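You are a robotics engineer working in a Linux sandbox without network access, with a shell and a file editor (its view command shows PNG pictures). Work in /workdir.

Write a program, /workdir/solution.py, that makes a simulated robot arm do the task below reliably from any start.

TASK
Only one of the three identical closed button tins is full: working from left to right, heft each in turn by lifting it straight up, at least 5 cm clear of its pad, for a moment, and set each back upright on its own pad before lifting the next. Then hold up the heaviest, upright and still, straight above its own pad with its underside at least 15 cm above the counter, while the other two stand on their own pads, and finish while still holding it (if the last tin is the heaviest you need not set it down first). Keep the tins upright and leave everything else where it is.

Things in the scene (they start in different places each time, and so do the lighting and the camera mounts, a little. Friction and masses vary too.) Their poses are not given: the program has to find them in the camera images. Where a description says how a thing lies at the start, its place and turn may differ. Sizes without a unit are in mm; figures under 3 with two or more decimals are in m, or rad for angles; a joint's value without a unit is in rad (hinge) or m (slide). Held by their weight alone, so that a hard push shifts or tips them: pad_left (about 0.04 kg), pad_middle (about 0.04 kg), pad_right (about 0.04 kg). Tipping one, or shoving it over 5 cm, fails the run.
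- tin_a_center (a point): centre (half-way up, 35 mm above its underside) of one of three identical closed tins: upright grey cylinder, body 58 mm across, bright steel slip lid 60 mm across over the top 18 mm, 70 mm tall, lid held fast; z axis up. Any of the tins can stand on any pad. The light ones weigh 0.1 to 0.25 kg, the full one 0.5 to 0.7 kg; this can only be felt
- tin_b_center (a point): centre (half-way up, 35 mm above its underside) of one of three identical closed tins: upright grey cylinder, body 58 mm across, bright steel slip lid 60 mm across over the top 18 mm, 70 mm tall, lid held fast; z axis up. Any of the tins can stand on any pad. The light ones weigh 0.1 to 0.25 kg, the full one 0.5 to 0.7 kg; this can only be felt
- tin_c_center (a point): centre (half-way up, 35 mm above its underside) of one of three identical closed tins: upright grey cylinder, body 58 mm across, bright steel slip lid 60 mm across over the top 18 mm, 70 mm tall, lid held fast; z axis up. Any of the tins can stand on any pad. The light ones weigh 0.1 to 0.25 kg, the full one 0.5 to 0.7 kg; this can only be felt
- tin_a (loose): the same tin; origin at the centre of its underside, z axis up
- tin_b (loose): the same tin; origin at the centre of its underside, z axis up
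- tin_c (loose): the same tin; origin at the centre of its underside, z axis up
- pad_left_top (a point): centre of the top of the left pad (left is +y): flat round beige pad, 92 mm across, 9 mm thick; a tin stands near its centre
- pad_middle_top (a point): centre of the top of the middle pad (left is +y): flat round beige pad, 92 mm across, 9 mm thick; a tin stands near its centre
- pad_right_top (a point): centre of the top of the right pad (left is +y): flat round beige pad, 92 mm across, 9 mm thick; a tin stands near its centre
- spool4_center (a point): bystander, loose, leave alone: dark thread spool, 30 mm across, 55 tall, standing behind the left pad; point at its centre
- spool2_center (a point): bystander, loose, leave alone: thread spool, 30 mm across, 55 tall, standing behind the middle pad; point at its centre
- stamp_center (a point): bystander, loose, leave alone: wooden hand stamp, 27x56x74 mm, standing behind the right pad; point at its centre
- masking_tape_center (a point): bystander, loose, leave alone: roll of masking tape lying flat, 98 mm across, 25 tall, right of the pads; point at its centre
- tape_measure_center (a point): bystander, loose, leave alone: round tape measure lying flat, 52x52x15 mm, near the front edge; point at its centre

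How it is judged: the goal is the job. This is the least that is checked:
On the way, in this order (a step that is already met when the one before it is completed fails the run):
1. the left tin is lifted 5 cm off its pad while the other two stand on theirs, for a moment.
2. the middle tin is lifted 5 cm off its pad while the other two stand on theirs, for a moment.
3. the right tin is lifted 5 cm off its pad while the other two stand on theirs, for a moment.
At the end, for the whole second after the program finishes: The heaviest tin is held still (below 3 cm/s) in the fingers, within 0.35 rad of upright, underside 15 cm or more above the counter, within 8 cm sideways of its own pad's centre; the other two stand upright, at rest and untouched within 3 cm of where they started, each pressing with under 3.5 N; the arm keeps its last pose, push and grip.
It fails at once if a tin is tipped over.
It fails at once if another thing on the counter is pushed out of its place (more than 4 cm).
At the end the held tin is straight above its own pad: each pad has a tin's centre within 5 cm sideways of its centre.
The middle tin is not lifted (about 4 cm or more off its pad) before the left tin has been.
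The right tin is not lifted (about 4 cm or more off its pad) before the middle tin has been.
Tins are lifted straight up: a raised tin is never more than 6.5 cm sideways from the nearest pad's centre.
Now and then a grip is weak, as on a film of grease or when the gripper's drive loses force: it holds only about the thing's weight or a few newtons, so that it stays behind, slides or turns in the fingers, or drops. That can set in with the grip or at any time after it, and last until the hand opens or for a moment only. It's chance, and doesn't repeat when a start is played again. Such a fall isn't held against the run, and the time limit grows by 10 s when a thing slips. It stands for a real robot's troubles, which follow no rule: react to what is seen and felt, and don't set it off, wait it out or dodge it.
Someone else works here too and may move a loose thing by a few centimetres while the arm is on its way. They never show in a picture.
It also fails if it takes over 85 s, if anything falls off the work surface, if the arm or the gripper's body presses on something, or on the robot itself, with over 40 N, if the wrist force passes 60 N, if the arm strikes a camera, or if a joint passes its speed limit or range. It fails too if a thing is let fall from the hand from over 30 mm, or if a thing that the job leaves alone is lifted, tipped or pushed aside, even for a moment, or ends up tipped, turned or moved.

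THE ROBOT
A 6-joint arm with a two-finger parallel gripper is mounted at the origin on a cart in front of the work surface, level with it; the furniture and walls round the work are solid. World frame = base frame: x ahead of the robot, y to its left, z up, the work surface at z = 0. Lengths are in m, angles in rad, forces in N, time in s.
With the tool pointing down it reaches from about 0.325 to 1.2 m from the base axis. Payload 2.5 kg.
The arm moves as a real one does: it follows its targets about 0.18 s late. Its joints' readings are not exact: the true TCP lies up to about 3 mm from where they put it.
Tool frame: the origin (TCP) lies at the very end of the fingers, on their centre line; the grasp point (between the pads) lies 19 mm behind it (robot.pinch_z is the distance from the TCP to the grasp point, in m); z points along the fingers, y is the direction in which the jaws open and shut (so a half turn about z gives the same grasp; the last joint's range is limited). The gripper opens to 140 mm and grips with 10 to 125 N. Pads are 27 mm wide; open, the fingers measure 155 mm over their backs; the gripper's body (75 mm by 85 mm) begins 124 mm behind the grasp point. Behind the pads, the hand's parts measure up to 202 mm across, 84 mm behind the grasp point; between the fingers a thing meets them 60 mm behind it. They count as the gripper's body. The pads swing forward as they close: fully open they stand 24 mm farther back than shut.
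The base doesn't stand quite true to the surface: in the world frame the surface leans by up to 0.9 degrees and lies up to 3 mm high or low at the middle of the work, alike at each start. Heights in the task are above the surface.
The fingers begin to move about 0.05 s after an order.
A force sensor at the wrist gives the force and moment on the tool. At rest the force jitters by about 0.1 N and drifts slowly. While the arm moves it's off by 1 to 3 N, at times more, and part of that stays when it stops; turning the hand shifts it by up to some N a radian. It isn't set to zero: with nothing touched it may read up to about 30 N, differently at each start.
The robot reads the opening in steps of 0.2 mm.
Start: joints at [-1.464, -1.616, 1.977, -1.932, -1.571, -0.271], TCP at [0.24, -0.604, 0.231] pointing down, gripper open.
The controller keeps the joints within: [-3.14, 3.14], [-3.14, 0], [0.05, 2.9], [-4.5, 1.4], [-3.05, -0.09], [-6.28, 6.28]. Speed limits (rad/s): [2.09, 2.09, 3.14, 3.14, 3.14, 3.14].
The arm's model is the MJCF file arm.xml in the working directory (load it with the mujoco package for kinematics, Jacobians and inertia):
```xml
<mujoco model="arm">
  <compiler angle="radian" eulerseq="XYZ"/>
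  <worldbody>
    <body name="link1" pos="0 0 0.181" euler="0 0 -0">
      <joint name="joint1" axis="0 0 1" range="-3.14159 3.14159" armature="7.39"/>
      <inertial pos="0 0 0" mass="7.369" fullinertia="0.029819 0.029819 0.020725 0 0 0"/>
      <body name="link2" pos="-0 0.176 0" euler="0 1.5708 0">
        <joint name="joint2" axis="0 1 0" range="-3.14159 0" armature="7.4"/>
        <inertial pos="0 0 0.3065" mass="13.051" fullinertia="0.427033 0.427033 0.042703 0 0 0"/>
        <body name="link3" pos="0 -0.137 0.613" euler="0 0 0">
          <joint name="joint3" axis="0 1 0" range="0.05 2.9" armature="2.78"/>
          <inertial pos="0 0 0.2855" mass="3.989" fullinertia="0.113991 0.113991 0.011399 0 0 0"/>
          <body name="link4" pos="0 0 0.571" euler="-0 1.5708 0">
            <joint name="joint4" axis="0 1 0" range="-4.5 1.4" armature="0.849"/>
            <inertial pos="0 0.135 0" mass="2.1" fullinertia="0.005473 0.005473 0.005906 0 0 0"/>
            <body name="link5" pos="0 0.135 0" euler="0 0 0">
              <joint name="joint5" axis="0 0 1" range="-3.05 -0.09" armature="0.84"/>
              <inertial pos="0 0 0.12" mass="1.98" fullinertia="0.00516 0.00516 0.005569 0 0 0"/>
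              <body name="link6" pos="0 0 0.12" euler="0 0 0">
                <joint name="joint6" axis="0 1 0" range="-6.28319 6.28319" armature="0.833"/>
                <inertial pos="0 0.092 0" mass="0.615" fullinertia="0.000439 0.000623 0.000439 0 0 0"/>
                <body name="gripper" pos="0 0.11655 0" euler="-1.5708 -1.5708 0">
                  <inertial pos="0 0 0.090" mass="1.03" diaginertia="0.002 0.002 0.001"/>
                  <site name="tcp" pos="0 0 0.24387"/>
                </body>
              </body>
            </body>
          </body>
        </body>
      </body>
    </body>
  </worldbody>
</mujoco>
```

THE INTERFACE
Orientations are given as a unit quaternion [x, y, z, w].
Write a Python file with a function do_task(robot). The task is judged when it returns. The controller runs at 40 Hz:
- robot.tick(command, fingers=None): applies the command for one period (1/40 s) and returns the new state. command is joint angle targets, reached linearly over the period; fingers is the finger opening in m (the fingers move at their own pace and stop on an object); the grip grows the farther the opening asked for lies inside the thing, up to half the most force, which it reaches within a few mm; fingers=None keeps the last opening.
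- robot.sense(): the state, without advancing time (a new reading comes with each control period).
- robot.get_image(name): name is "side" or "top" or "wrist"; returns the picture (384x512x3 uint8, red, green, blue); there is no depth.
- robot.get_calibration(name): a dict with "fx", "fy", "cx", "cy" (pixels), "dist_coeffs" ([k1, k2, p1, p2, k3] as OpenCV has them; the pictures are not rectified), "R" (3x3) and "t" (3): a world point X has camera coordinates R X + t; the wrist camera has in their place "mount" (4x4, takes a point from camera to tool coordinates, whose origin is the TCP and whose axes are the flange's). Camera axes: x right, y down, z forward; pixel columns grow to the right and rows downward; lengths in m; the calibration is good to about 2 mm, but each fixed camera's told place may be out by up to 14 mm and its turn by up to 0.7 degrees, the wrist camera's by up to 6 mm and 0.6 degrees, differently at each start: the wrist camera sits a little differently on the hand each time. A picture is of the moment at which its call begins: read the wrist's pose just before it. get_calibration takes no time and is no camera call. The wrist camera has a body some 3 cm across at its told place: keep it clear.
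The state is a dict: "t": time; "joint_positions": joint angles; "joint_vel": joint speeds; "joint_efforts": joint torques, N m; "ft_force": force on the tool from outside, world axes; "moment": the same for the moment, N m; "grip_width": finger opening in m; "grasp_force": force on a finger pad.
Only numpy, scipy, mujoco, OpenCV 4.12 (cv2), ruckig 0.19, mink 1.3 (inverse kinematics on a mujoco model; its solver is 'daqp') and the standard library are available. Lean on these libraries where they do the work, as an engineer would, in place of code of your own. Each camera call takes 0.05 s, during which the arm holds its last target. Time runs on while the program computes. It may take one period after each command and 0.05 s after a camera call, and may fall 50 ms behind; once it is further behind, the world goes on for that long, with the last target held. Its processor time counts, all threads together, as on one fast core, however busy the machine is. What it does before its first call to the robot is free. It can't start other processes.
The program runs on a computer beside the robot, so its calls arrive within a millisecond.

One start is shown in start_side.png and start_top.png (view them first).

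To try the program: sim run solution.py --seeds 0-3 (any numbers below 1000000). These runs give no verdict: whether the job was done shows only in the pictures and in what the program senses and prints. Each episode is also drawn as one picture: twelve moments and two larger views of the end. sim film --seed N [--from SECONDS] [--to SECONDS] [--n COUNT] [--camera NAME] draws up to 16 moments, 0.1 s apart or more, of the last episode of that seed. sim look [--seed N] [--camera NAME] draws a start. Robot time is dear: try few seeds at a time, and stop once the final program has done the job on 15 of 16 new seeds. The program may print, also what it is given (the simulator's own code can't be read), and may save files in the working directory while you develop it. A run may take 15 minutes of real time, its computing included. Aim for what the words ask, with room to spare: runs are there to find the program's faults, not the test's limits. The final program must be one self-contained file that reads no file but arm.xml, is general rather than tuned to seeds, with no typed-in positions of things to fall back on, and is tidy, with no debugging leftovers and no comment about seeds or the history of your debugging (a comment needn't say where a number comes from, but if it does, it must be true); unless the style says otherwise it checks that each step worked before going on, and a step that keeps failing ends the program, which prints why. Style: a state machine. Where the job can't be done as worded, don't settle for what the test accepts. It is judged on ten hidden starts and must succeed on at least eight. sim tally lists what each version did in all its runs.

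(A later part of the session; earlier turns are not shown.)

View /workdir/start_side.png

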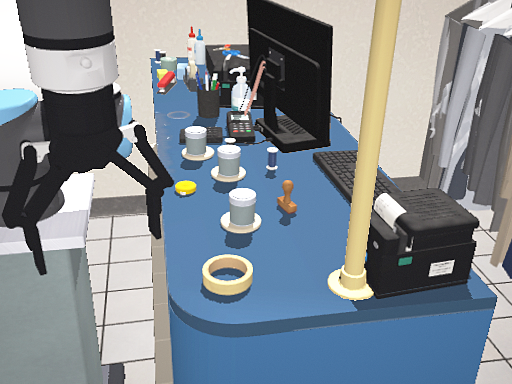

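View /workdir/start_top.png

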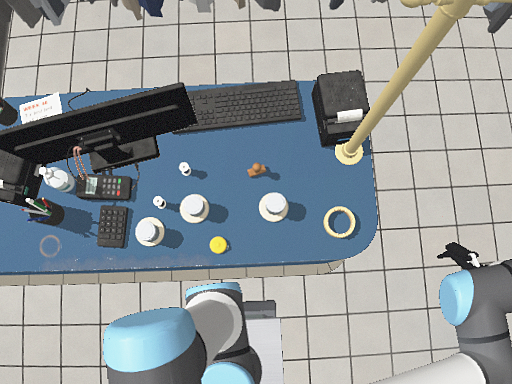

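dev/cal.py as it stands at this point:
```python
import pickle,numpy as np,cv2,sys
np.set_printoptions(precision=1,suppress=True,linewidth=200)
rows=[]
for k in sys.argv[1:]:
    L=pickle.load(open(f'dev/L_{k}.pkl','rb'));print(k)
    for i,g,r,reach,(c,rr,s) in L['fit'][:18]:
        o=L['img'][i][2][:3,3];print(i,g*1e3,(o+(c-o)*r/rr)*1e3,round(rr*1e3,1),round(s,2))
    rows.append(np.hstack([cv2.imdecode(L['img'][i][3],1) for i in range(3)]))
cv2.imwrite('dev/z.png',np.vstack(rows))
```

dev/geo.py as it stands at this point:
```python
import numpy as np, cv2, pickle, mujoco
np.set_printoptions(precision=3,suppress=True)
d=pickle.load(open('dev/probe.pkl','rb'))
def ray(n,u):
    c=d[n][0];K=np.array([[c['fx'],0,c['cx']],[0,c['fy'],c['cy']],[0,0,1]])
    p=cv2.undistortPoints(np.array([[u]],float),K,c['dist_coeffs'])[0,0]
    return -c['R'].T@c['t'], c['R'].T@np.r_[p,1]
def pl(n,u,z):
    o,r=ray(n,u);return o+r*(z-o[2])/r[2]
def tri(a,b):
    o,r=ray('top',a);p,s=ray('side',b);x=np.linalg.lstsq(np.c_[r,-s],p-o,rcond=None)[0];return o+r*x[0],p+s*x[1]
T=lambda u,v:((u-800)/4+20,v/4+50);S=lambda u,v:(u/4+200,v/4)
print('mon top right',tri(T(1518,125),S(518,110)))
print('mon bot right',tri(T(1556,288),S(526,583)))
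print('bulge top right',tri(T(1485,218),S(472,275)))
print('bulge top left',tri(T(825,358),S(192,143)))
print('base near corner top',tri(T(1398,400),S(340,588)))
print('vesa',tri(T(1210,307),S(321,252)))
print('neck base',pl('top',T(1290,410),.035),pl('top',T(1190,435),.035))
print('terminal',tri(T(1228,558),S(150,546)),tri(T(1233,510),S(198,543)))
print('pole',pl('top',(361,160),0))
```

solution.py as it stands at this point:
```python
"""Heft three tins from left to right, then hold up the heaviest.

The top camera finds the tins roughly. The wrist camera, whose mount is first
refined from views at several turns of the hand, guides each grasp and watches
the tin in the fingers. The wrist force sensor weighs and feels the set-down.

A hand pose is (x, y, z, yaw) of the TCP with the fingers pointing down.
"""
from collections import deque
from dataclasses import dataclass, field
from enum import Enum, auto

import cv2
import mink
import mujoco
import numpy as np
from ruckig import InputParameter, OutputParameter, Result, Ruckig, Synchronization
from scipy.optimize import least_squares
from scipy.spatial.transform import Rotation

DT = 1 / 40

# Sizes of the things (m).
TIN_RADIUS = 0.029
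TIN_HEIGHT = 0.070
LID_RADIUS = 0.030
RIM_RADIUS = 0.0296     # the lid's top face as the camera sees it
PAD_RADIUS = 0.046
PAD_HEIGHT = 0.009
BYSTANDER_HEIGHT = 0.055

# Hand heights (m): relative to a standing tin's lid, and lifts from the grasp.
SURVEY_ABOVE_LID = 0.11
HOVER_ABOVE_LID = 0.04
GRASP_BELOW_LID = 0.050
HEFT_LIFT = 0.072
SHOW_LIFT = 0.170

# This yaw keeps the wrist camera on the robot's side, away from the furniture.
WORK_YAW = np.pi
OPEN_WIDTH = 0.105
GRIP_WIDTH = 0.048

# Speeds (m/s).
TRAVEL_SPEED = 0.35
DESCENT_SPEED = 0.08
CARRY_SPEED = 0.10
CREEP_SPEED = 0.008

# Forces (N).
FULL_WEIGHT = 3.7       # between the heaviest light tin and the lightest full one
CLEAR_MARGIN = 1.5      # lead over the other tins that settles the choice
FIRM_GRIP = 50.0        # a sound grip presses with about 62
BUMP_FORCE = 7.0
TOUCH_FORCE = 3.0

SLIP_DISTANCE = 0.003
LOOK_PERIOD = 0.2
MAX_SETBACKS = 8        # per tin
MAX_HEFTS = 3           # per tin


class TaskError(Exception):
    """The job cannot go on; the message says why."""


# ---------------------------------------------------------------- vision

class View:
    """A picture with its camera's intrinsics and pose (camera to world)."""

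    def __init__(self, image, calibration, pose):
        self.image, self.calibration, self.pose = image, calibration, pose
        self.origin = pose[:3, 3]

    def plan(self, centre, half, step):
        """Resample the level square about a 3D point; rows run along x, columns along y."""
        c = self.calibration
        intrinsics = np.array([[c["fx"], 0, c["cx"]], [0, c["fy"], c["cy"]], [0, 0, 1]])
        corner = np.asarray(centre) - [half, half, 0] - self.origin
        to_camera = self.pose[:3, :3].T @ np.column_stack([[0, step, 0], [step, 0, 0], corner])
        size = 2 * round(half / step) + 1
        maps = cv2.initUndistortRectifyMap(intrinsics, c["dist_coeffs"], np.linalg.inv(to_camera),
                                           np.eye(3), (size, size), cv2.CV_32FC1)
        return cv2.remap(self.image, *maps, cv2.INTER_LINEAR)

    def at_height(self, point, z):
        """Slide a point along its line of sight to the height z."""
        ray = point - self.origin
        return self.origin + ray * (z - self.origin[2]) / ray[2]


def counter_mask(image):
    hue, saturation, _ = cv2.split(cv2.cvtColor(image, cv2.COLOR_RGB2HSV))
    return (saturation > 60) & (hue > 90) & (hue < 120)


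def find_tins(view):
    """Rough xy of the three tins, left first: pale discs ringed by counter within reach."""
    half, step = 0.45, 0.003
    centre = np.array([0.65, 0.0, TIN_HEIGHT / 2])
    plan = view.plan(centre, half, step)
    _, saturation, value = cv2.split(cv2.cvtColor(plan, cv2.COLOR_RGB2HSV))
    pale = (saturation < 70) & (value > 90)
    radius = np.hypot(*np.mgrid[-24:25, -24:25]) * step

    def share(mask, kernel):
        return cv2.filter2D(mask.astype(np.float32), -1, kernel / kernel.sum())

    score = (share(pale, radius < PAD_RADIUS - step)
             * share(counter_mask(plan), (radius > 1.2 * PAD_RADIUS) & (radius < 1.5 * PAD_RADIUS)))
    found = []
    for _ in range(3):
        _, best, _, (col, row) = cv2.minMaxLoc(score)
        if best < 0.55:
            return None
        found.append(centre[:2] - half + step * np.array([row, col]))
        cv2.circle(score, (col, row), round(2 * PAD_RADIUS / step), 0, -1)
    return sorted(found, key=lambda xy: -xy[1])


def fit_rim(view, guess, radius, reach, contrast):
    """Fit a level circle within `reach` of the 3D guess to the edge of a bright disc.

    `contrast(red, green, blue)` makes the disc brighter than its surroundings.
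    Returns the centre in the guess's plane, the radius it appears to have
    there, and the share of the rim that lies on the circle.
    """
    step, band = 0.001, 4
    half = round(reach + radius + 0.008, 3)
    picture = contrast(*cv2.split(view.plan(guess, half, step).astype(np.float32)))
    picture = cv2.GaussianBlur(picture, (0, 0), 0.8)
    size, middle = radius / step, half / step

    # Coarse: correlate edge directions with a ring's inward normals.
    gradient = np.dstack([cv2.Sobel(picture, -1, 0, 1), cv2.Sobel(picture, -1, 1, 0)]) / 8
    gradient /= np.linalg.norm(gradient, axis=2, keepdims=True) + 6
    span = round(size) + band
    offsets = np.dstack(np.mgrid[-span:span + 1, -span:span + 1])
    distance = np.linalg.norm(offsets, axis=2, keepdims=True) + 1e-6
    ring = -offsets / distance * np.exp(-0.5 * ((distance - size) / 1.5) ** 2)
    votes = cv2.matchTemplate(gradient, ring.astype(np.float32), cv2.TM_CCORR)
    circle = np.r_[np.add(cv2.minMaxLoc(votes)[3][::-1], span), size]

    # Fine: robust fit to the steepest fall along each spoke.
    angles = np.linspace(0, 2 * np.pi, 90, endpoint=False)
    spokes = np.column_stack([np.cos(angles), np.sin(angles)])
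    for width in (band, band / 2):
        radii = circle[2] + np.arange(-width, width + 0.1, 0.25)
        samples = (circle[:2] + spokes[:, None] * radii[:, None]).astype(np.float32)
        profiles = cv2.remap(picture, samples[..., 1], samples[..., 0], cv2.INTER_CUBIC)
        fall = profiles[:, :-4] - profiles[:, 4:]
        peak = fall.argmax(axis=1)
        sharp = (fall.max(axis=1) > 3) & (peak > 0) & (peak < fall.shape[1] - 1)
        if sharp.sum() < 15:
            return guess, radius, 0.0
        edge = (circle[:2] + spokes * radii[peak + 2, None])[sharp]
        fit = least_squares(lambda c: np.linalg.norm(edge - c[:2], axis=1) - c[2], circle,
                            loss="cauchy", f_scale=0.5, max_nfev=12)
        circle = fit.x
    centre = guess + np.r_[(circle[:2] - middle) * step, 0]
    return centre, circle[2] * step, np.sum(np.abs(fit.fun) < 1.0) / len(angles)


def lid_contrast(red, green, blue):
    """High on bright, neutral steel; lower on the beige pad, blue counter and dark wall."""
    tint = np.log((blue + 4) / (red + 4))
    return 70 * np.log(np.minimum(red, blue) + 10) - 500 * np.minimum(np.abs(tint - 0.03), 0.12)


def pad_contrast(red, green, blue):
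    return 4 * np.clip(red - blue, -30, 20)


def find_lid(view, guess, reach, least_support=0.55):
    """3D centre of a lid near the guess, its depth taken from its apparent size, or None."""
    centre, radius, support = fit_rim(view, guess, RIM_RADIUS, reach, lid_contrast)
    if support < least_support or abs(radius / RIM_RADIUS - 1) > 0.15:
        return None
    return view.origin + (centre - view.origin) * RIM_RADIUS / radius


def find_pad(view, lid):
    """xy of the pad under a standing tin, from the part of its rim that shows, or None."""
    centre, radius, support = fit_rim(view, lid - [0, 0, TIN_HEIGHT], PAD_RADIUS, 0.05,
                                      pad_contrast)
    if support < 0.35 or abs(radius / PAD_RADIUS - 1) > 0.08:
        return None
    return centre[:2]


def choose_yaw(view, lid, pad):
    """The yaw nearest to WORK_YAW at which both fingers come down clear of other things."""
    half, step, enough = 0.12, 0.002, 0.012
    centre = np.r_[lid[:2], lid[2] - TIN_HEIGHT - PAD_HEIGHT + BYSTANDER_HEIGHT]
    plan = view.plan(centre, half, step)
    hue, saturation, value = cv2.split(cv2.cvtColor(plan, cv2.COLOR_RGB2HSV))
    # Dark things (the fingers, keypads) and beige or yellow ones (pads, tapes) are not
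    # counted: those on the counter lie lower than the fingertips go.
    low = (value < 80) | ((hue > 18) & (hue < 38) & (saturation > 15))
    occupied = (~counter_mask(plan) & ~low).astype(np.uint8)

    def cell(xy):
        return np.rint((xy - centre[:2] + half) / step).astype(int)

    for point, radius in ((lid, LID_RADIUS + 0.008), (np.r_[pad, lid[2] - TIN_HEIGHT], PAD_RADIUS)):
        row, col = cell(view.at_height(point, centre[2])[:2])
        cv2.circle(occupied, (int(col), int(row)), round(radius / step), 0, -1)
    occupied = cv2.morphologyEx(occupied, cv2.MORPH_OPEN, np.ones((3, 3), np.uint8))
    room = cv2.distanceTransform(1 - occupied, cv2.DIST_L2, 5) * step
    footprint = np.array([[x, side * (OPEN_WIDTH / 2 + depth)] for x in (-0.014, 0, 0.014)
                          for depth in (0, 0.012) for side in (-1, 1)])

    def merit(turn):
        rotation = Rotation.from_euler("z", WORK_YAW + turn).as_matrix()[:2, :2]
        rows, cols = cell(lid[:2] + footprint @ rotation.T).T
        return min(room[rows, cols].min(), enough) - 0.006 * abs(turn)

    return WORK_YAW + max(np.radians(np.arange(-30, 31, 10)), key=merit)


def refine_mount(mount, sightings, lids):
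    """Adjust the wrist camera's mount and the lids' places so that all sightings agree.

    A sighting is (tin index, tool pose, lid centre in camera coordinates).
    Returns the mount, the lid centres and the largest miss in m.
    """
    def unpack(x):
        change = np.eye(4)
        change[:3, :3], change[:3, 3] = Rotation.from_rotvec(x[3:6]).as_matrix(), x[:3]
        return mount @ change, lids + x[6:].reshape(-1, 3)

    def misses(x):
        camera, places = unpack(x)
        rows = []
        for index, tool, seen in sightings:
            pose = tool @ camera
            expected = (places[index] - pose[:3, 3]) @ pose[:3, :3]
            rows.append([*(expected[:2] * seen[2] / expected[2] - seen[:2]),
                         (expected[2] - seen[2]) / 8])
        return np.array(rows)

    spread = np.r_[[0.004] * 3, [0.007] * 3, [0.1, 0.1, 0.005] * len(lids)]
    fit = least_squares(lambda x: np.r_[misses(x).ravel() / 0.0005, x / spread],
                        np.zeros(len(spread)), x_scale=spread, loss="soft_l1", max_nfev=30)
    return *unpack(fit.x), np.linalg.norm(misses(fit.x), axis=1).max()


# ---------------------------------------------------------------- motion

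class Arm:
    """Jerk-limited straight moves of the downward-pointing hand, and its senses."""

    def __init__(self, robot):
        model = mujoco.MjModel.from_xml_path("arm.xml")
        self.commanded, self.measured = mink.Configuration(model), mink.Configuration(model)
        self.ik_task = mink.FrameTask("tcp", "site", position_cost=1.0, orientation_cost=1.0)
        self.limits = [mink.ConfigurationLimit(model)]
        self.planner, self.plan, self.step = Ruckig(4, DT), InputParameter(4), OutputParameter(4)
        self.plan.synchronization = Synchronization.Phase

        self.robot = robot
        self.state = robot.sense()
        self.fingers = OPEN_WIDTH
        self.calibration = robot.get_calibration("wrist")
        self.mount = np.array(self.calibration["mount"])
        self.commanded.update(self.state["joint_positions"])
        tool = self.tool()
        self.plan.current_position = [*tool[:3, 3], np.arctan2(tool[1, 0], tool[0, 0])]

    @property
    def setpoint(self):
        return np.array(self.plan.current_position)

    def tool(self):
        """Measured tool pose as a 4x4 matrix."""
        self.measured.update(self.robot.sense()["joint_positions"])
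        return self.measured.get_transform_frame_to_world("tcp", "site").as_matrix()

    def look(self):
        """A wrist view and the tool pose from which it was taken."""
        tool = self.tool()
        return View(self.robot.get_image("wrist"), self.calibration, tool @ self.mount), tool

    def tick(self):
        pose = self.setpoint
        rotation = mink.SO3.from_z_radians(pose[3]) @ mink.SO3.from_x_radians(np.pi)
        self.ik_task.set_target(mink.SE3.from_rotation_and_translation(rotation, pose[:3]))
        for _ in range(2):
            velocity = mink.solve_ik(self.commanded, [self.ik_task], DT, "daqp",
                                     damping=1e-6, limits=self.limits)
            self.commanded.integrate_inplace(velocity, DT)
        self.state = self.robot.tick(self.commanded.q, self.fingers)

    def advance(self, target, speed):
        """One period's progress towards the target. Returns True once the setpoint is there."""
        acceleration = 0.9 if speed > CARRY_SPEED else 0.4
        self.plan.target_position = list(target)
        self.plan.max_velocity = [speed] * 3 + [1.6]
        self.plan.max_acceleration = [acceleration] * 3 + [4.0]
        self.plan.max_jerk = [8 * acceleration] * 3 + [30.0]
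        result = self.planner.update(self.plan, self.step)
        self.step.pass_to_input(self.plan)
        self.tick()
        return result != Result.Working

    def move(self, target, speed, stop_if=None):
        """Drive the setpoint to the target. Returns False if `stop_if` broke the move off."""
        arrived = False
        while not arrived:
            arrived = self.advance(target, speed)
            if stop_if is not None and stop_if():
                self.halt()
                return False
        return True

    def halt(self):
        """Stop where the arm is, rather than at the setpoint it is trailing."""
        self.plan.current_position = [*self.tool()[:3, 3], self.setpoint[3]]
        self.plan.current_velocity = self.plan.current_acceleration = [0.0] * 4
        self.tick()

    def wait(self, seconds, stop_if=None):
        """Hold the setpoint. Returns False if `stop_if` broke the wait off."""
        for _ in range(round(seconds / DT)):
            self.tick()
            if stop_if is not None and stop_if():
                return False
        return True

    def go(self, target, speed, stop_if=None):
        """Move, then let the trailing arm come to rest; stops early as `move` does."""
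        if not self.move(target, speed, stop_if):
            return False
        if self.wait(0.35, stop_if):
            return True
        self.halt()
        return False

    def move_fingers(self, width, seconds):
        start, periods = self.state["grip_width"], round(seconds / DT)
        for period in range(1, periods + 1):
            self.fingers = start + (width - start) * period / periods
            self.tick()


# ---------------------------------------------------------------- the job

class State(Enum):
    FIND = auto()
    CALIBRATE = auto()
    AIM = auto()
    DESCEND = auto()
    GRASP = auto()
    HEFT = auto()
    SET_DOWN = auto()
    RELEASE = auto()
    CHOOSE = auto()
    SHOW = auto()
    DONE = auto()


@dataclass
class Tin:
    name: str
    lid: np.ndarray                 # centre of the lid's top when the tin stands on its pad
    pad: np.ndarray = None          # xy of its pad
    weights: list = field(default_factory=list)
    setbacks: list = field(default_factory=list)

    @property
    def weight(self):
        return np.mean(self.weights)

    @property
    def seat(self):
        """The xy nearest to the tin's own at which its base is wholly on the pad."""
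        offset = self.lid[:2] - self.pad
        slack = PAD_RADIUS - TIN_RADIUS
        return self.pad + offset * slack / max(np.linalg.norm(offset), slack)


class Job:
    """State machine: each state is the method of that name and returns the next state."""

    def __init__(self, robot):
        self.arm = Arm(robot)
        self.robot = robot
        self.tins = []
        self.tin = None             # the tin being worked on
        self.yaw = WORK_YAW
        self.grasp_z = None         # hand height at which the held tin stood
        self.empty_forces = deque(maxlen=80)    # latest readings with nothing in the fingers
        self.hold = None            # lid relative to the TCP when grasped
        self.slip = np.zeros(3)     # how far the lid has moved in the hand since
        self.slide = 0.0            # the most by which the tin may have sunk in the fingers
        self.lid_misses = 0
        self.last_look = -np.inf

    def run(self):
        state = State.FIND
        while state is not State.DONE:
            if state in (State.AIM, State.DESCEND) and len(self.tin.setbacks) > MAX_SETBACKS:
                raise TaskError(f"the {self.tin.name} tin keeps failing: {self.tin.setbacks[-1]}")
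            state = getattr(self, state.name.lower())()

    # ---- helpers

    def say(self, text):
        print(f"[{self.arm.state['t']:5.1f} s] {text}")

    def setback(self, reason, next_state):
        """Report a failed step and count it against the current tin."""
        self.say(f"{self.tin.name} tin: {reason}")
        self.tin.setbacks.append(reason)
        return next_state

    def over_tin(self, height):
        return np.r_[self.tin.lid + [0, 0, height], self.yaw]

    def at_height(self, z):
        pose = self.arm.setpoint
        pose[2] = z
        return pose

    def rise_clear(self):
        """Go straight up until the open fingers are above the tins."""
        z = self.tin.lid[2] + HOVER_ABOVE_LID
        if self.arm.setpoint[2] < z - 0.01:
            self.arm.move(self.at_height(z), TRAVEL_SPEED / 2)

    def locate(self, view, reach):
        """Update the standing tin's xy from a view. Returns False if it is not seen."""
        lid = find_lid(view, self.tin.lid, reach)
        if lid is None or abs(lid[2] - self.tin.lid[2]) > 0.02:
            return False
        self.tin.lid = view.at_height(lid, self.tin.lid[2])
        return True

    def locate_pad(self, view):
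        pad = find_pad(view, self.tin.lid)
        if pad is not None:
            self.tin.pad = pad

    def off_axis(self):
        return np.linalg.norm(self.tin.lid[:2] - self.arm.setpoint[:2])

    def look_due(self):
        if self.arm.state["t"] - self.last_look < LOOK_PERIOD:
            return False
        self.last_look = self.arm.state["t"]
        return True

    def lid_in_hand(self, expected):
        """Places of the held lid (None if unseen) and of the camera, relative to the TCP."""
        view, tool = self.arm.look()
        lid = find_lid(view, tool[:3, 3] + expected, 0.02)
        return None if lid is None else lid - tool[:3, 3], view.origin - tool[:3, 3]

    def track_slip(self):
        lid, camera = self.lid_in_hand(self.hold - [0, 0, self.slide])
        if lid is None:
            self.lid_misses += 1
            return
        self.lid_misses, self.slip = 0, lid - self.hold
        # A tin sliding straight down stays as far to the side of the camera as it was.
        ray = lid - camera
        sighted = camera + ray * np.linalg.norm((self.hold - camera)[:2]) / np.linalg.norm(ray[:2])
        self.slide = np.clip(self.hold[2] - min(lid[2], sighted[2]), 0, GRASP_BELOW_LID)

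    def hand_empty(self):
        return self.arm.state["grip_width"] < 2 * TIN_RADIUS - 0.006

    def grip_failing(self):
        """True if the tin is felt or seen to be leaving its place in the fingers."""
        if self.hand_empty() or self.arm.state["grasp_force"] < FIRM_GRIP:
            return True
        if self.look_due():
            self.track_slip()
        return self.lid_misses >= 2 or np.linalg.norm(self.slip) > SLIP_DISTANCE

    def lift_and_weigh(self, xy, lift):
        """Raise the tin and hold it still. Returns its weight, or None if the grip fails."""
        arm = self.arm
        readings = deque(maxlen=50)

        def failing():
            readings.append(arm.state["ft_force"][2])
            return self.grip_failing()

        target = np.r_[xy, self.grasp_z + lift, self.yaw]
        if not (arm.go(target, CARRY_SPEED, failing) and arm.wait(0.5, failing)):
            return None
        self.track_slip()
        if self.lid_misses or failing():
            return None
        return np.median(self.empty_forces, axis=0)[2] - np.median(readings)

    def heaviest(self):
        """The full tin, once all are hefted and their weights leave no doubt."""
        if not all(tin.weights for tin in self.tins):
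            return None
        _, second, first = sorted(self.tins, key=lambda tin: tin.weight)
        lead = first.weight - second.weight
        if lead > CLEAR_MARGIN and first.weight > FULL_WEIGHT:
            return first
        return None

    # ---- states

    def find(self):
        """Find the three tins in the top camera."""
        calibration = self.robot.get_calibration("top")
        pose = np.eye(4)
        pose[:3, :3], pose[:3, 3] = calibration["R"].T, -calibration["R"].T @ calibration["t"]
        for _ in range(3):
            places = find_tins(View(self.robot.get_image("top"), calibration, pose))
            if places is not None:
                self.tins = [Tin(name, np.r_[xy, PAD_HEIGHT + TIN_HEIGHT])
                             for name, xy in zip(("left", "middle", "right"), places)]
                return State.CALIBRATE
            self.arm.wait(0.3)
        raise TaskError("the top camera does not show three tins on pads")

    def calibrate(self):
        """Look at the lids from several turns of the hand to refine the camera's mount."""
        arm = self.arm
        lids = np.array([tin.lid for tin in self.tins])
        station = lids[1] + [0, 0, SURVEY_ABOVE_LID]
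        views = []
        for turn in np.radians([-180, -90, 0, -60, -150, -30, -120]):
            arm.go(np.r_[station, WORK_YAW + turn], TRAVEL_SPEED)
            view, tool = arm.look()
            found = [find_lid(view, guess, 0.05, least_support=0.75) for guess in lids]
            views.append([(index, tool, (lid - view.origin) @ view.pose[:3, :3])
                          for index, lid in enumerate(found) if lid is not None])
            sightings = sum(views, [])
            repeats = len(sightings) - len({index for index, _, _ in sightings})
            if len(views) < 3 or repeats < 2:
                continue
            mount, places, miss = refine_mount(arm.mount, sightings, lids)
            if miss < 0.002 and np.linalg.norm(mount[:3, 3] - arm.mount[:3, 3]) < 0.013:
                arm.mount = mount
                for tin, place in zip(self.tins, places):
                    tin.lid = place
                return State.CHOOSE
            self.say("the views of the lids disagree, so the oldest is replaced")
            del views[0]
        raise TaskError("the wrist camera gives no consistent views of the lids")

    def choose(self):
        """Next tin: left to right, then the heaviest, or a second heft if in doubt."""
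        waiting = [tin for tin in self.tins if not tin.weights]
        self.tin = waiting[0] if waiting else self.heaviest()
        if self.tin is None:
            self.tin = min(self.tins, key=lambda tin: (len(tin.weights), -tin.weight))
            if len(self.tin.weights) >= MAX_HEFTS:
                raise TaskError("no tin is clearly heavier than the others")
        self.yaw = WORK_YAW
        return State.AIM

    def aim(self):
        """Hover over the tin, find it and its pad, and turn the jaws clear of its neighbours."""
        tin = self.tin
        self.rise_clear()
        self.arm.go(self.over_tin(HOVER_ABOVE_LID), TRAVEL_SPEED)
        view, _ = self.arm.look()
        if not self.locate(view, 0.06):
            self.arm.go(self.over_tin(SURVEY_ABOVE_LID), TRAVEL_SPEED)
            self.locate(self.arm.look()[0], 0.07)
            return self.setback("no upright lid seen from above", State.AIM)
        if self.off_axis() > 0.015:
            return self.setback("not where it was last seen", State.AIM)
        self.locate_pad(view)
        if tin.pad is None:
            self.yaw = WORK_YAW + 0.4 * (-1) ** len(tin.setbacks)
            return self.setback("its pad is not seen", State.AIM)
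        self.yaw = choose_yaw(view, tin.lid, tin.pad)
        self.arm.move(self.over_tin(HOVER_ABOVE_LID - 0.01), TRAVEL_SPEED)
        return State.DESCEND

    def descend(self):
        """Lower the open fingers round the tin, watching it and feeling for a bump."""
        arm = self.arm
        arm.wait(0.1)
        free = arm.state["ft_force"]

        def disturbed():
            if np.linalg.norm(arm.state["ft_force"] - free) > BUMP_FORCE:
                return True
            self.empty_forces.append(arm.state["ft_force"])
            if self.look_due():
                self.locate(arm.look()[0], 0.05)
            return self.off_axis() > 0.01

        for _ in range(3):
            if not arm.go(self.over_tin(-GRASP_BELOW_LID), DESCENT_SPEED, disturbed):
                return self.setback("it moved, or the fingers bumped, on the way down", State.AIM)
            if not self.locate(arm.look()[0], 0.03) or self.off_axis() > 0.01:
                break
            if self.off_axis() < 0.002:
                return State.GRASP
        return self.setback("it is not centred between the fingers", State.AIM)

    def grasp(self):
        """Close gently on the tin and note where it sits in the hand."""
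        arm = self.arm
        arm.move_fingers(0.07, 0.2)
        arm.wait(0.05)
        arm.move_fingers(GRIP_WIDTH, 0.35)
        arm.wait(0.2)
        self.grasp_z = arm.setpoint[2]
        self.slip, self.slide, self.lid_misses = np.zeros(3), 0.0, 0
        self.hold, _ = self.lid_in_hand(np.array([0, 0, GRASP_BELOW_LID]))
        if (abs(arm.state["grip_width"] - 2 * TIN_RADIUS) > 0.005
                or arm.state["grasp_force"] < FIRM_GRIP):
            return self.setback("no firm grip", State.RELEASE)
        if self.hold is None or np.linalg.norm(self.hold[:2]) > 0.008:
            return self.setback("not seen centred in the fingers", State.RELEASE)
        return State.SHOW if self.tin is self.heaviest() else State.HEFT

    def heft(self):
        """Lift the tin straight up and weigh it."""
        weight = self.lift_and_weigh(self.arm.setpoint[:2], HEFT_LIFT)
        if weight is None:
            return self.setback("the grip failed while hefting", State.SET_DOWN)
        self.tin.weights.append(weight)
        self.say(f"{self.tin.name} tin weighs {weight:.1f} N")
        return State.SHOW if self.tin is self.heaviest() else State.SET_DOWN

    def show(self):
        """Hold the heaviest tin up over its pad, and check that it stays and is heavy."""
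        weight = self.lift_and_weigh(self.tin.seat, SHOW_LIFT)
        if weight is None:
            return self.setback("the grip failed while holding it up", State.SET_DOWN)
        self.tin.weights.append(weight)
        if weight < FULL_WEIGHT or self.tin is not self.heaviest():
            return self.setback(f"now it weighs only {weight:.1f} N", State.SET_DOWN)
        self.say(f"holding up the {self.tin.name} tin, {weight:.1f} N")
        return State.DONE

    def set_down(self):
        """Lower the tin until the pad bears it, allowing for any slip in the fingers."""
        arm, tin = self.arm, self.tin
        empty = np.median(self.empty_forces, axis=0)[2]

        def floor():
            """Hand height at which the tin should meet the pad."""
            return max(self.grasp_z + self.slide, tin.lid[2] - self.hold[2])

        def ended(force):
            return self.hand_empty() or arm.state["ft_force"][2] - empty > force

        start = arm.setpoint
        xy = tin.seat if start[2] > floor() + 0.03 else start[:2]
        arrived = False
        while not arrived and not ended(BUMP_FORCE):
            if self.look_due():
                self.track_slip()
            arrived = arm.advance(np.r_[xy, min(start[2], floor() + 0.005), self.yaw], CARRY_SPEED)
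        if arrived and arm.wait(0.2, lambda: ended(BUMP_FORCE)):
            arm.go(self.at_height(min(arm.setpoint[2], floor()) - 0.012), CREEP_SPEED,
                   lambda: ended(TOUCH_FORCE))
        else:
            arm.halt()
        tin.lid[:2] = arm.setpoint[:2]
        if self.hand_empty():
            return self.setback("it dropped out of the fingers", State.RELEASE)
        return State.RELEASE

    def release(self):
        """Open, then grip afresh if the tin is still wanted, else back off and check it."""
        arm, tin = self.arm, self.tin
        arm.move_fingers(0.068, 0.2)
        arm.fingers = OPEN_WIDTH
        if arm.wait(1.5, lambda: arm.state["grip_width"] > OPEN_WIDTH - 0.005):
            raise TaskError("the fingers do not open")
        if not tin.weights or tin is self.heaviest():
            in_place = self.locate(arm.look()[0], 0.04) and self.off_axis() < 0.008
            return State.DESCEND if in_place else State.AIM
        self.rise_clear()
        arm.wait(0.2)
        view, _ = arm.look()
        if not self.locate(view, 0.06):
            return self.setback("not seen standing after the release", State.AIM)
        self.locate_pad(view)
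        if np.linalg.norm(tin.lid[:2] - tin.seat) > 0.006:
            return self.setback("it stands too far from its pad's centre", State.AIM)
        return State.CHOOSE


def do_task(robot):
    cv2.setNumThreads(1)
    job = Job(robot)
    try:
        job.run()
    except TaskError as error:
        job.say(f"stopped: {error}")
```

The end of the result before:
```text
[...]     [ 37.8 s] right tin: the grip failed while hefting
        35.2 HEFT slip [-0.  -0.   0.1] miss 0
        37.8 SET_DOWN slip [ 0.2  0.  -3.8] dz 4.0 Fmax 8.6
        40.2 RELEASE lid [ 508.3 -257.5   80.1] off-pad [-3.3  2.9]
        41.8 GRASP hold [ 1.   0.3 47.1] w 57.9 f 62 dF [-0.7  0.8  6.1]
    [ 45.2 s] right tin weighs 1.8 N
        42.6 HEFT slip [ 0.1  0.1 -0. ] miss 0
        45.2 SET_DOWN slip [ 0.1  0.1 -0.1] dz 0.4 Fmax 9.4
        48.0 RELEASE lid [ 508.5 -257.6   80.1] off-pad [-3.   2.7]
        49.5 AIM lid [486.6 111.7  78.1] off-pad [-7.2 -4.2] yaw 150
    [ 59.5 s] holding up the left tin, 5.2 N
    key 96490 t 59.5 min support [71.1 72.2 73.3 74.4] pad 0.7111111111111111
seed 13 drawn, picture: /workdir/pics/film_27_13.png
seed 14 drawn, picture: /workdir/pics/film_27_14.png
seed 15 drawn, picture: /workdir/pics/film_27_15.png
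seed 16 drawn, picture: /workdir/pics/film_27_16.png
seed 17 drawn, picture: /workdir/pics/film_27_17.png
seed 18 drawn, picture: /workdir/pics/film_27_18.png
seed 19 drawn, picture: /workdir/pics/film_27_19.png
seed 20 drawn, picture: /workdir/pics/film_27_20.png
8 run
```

```bash
cd /workdir; cat > dev/low.py <<'E'
import sys;sys.path.insert(0,'.')
from solution import *
import pickle,glob
tiles=[];tiles2=[]
for f in sorted(glob.glob('dev/L_*')):
    L=pickle.load(open(f,'rb'))
    F=[x for x in L['fit'] if x[0]>3 and x[2]<.04 and L['img'][x[0]][3] is not None];i,g,r,reach,(c,rr,s)=min(F,key=lambda x:x[4][2])
    v=View(cv2.imdecode(L['img'][i][3],1)[...,::-1].copy(),L['cal'],L['img'][i][2]);p=v.plan(c,.05,.001)
    k=lid_contrast(*cv2.split(p.astype(np.float32)));k=np.clip((k-200)*1.3,0,255).astype(np.uint8)
    t=cv2.resize(np.vstack([p[...,::-1],np.dstack([k]*3)]),None,fx=2.2,fy=2.2);cv2.putText(t,f'{f[6:-4]} {s:.2f} {rr*1e3:.1f} t{L["img"][i][0]:.0f}',(2,12),0,.45,(0,255,255));tiles.append(t)
cv2.imwrite('dev/z.png',np.hstack(tiles))
for k in (67391,96490,66862):
    L=pickle.load(open(f'dev/L_{k}.pkl','rb'));I=[x[0] for x in L['fit'] if x[2]>.04]
    for i in (I[0],I[2],I[4],I[-1]):
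        b=L['img'][i][3] if L['img'][i][3] is not None else L['img'][i+1][3]
        tiles2.append(cv2.imdecode(b,1)[60:330,60:460])
cv2.imwrite('dev/y.png',np.vstack([np.hstack(tiles2[i*4:i*4+4]) for i in range(3)]))
E
python dev/low.py
```

View /workdir/dev/z.png

View /workdir/dev/y.png

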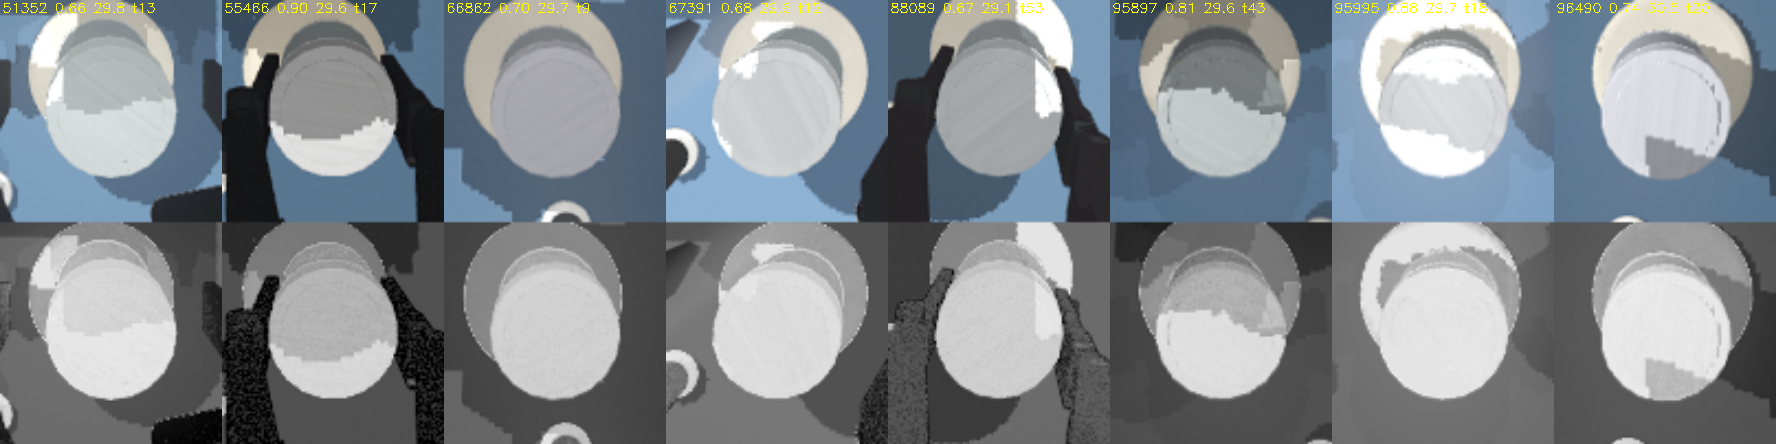

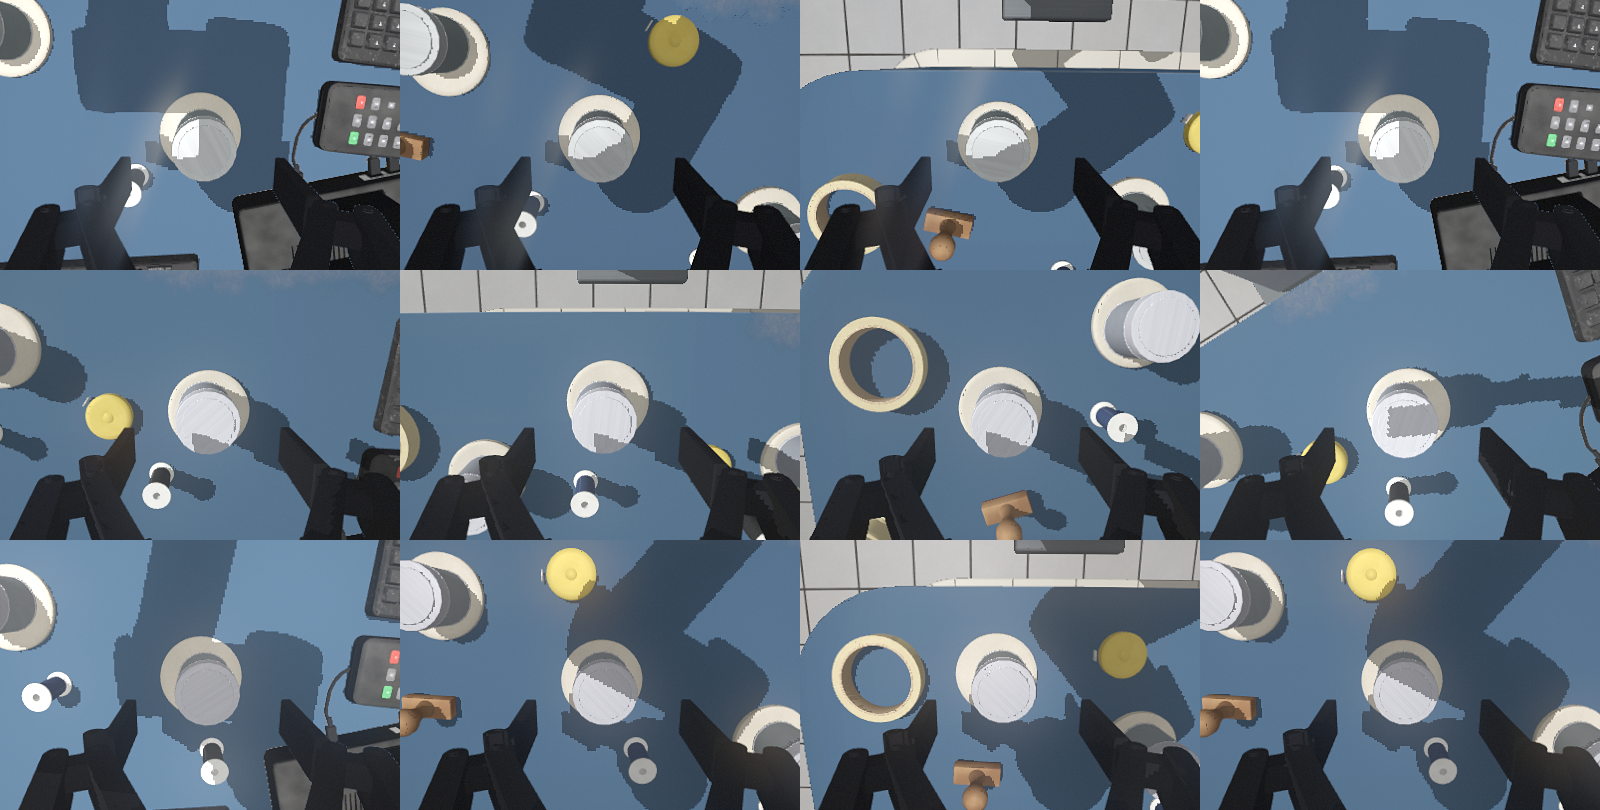

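```bash
cd /workdir; python - <<'E'
s=open('solution.py').read()
def rep(a,b):
    global s
    assert s.count(a)==1,a
    s=s.replace(a,b)
rep("(saturation > 60) & (hue > 90) & (hue < 120)","(saturation > 30) & (hue > 90) & (hue < 120)")
rep("pale = (saturation < 70) & (value > 90)","counter = counter_mask(plan)\n    pale = (saturation < 70) & (value > 90) & ~counter")
rep("share(counter_mask(plan), (radius","share(counter, (radius")
rep("least_support=0.55","least_support=0.5")
rep("""            arm.go(self.at_height(min(arm.setpoint[2], floor()) - 0.012), CREEP_SPEED,
                   lambda: ended(TOUCH_FORCE))
""","""            lowest = max(min(arm.setpoint[2], floor()) - 0.012, self.grasp_z - 0.004)
            arm.go(self.at_height(lowest), CREEP_SPEED, lambda: ended(TOUCH_FORCE))
""")
open('solution.py','w').write(s)
E
cat > dev/yaw.py <<'E'
import sys;sys.path.insert(0,'.')
from solution import *
import pickle,glob
for f in sorted(glob.glob('dev/L_*')):
    L=pickle.load(open(f,'rb'));o=[]
    for i,g,r,reach,(c,rr,s) in L['fit']:
        if r>.04 and L['img'][i][3] is not None:
            v=View(cv2.imdecode(L['img'][i][3],1)[...,::-1].copy(),L['cal'],L['img'][i][2]);o.append(round(np.degrees(choose_yaw(v,g+[0,0,.07],c[:2]))))
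    print(f,o)
E
python dev/yaw.py
mkdir -p dev/tops; for s in $(seq 100 159); do p=$(sim look --seed $s --camera top | awk '{print $2}'); mv $p dev/tops/$s.png; done
cat > dev/tops.py <<'E'
import sys;sys.path.insert(0,'.')
import solution as S,pickle,glob,cv2,numpy as np
c=pickle.load(open('dev/probe.pkl','rb'))['top'][0];P=np.eye(4);P[:3,:3]=c['R'].T;P[:3,3]=-c['R'].T@c['t']
o=cv2.minMaxLoc;R=[]
def mm(x):
    r=o(x);R.append(r[1]);mm.x=x;return r
cv2.minMaxLoc=mm
for f in sorted(glob.glob('dev/tops/*')):
    R.clear();t=S.find_tins(S.View(cv2.imread(f)[...,::-1].copy(),c,P));print(f[9:12],np.round(R,2),round(float(mm.x.max()),2),None if t is None else np.round(t,2).ravel())
E
python dev/tops.py
```

```text
dev/L_51352.pkl [180, 180, 180, 180, 180, 180, 180]
dev/L_55466.pkl [180, 180, 180, 180, 180]
dev/L_66862.pkl [180, 180, 180, 180, 180, 180, 180]
dev/L_67391.pkl [170, 170, 180, 180, 180, 180, 170]
dev/L_88089.pkl [170, 160, 180, 180]
dev/L_95897.pkl [180, 180, 180, 180, 180, 180, 180]
dev/L_95995.pkl [180, 170, 180, 180, 180, 180, 180]
dev/L_96490.pkl [180, 180, 180, 180]
100 [0.99 0.99 0.98] 0.52 [ 0.51  0.25  0.58  0.05  0.49 -0.15]
101 [0.97 0.97 0.96] 0.57 [ 0.5   0.2   0.53  0.03  0.48 -0.2 ]
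102 [1.   0.99 0.99] 0.57 [ 0.4   0.22  0.47  0.    0.51 -0.22]
103 [0.97 0.97 0.92] 0.59 [ 0.42  0.21  0.49 -0.01  0.47 -0.19]
104 [1. 1. 1.] 0.55 [ 0.55  0.18  0.46 -0.01  0.49 -0.2 ]
105 [0.97 0.93 0.92] 0.57 [ 0.54  0.19  0.55 -0.08  0.58 -0.29]
106 [1. 1. 1.] 0.53 [ 0.52  0.23  0.54  0.03  0.45 -0.2 ]
107 [0.97 0.97 0.95] 0.55 [ 0.46  0.15  0.55 -0.08  0.48 -0.23]
108 [0.99 0.98 0.94] 0.55 [ 0.53  0.13  0.48 -0.12  0.5  -0.29]
109 [0.99 0.95 0.93] 0.6 [ 0.5   0.24  0.46 -0.02  0.61 -0.19]
110 [0.99 0.94 0.92] 0.55 [ 0.52  0.23  0.57  0.12  0.46 -0.19]
111 [1. 1. 1.] 0.53 [ 0.52  0.14  0.63 -0.06  0.6  -0.28]
112 [0.99 0.98 0.94] 0.58 [ 0.52  0.16  0.48 -0.07  0.48 -0.26]
113 [0.99 0.96 0.95] 0.55 [ 0.58  0.11  0.52 -0.06  0.57 -0.26]
114 [0.98 0.96 0.96] 0.59 [ 0.43  0.16  0.5   0.    0.57 -0.22]
115 [0.99 0.95 0.95] 0.6 [ 0.44  0.21  0.57 -0.02  0.41 -0.22]
116 [0.98 0.97 0.95] 0.61 [ 0.51  0.2   0.57 -0.01  0.5  -0.22]
117 [1.   1.   0.99] 0.53 [ 0.51  0.22  0.6   0.04  0.62 -0.16]
118 [0.97 0.97 0.77] 0.61 [ 0.54  0.26  0.49  0.1   0.51 -0.15]
119 [0.99 0.98 0.92] 0.56 [ 0.6   0.13  0.48 -0.07  0.42 -0.23]
120 [0.96 0.96 0.93] 0.61 [ 0.6   0.2   0.57  0.04  0.57 -0.17]
121 [0.98 0.97 0.96] 0.51 [ 0.4   0.19  0.47  0.03  0.52 -0.23]
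122 [0.99 0.96 0.94] 0.54 [ 0.39  0.19  0.49  0.04  0.58 -0.11]
123 [1. 1. 1.] 0.55 [ 0.54  0.15  0.49  0.01  0.43 -0.18]
124 [1.   0.99 0.95] 0.59 [ 0.49  0.24  0.45  0.04  0.37 -0.2 ]
125 [0.98 0.97 0.9 ] 0.53 [ 0.61  0.19  0.52  0.01  0.5  -0.26]
126 [0.99 0.99 0.93] 0.58 [ 0.59  0.19  0.48  0.06  0.44 -0.26]
127 [1.   0.99 0.97] 0.53 [ 0.54  0.23  0.51  0.05  0.42 -0.2 ]
128 [0.98 0.98 0.96] 0.59 [ 0.49  0.25  0.54  0.09  0.61 -0.17]
129 [0.96 0.94 0.94] 0.58 [ 0.49  0.19  0.52  0.01  0.48 -0.26]
130 [0.99 0.96 0.93] 0.58 [ 0.43  0.27  0.52  0.04  0.6  -0.21]
131 [0.96 0.95 0.91] 0.51 [ 0.51  0.21  0.47  0.03  0.54 -0.18]
132 [0.99 0.98 0.98] 0.58 [ 0.49  0.2   0.57 -0.03  0.59 -0.26]
133 [1.   1.   0.99] 0.59 [ 0.46  0.2   0.49  0.08  0.49 -0.21]
134 [1.   1.   0.99] 0.52 [ 0.44  0.18  0.49 -0.01  0.43 -0.14]
135 [0.99 0.98 0.95] 0.54 [ 0.51  0.2   0.6   0.07  0.58 -0.18]
136 [0.99 0.96 0.93] 0.6 [ 0.52  0.2   0.62  0.02  0.49 -0.12]
137 [0.96 0.96 0.9 ] 0.56 [ 0.51  0.23  0.46  0.07  0.52 -0.14]
138 [0.99 0.98 0.98] 0.59 [ 0.49  0.25  0.55  0.03  0.47 -0.18]
139 [1.   0.98 0.92] 0.53 [ 0.59  0.2   0.55 -0.08  0.43 -0.17]
140 [0.96 0.95 0.94] 0.57 [ 0.52  0.2   0.6  -0.01  0.6  -0.18]
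141 [1.   0.96 0.95] 0.6 [ 0.46  0.26  0.54  0.04  0.48 -0.17]
142 [0.98 0.97 0.95] 0.61 [ 0.5   0.16  0.56  0.    0.47 -0.23]
143 [1. 1. 1.] 0.53 [ 0.57  0.2   0.55 -0.03  0.44 -0.27]
144 [0.99 0.97 0.97] 0.55 [ 0.5   0.24  0.49  0.03  0.52 -0.18]
145 [0.96 0.96 0.95] 0.54 [ 0.46  0.18  0.54  0.01  0.49 -0.18]
146 [0.95 0.95 0.93] 0.58 [ 0.43  0.23  0.57  0.06  0.6  -0.18]
147 [1.   0.98 0.93] 0.54 [ 0.47  0.24  0.44 -0.01  0.46 -0.15]
148 [0.98 0.96 0.95] 0.54 [ 0.55  0.13  0.5  -0.05  0.48 -0.27]
149 [0.99 0.98 0.92] 0.58 [ 0.51  0.23  0.46  0.02  0.49 -0.17]
150 [0.98 0.96 0.92] 0.59 [ 0.49  0.21  0.52 -0.03  0.57 -0.24]
151 [1. 1. 1.] 0.58 [ 0.51  0.16  0.53 -0.04  0.47 -0.18]
152 [0.98 0.98 0.95] 0.55 [ 0.65  0.1   0.61 -0.08  0.48 -0.26]
153 [1.   0.99 0.98] 0.55 [ 0.53  0.24  0.51  0.06  0.57 -0.23]
154 [1. 1. 1.] 0.57 [ 0.48  0.14  0.54 -0.04  0.57 -0.24]
155 [0.96 0.96 0.92] 0.51 [ 0.42  0.23  0.58 -0.03  0.52 -0.23]
156 [1.   1.   0.99] 0.57 [ 0.4   0.17  0.59 -0.05  0.53 -0.24]
157 [0.97 0.96 0.93] 0.56 [ 0.42  0.21  0.57 -0.    0.49 -0.22]
158 [0.99 0.97 0.93] 0.55 [ 0.55  0.24  0.55  0.04  0.46 -0.16]
159 [0.97 0.96 0.92] 0.55 [ 0.52  0.18  0.53 -0.04  0.41 -0.24]
```

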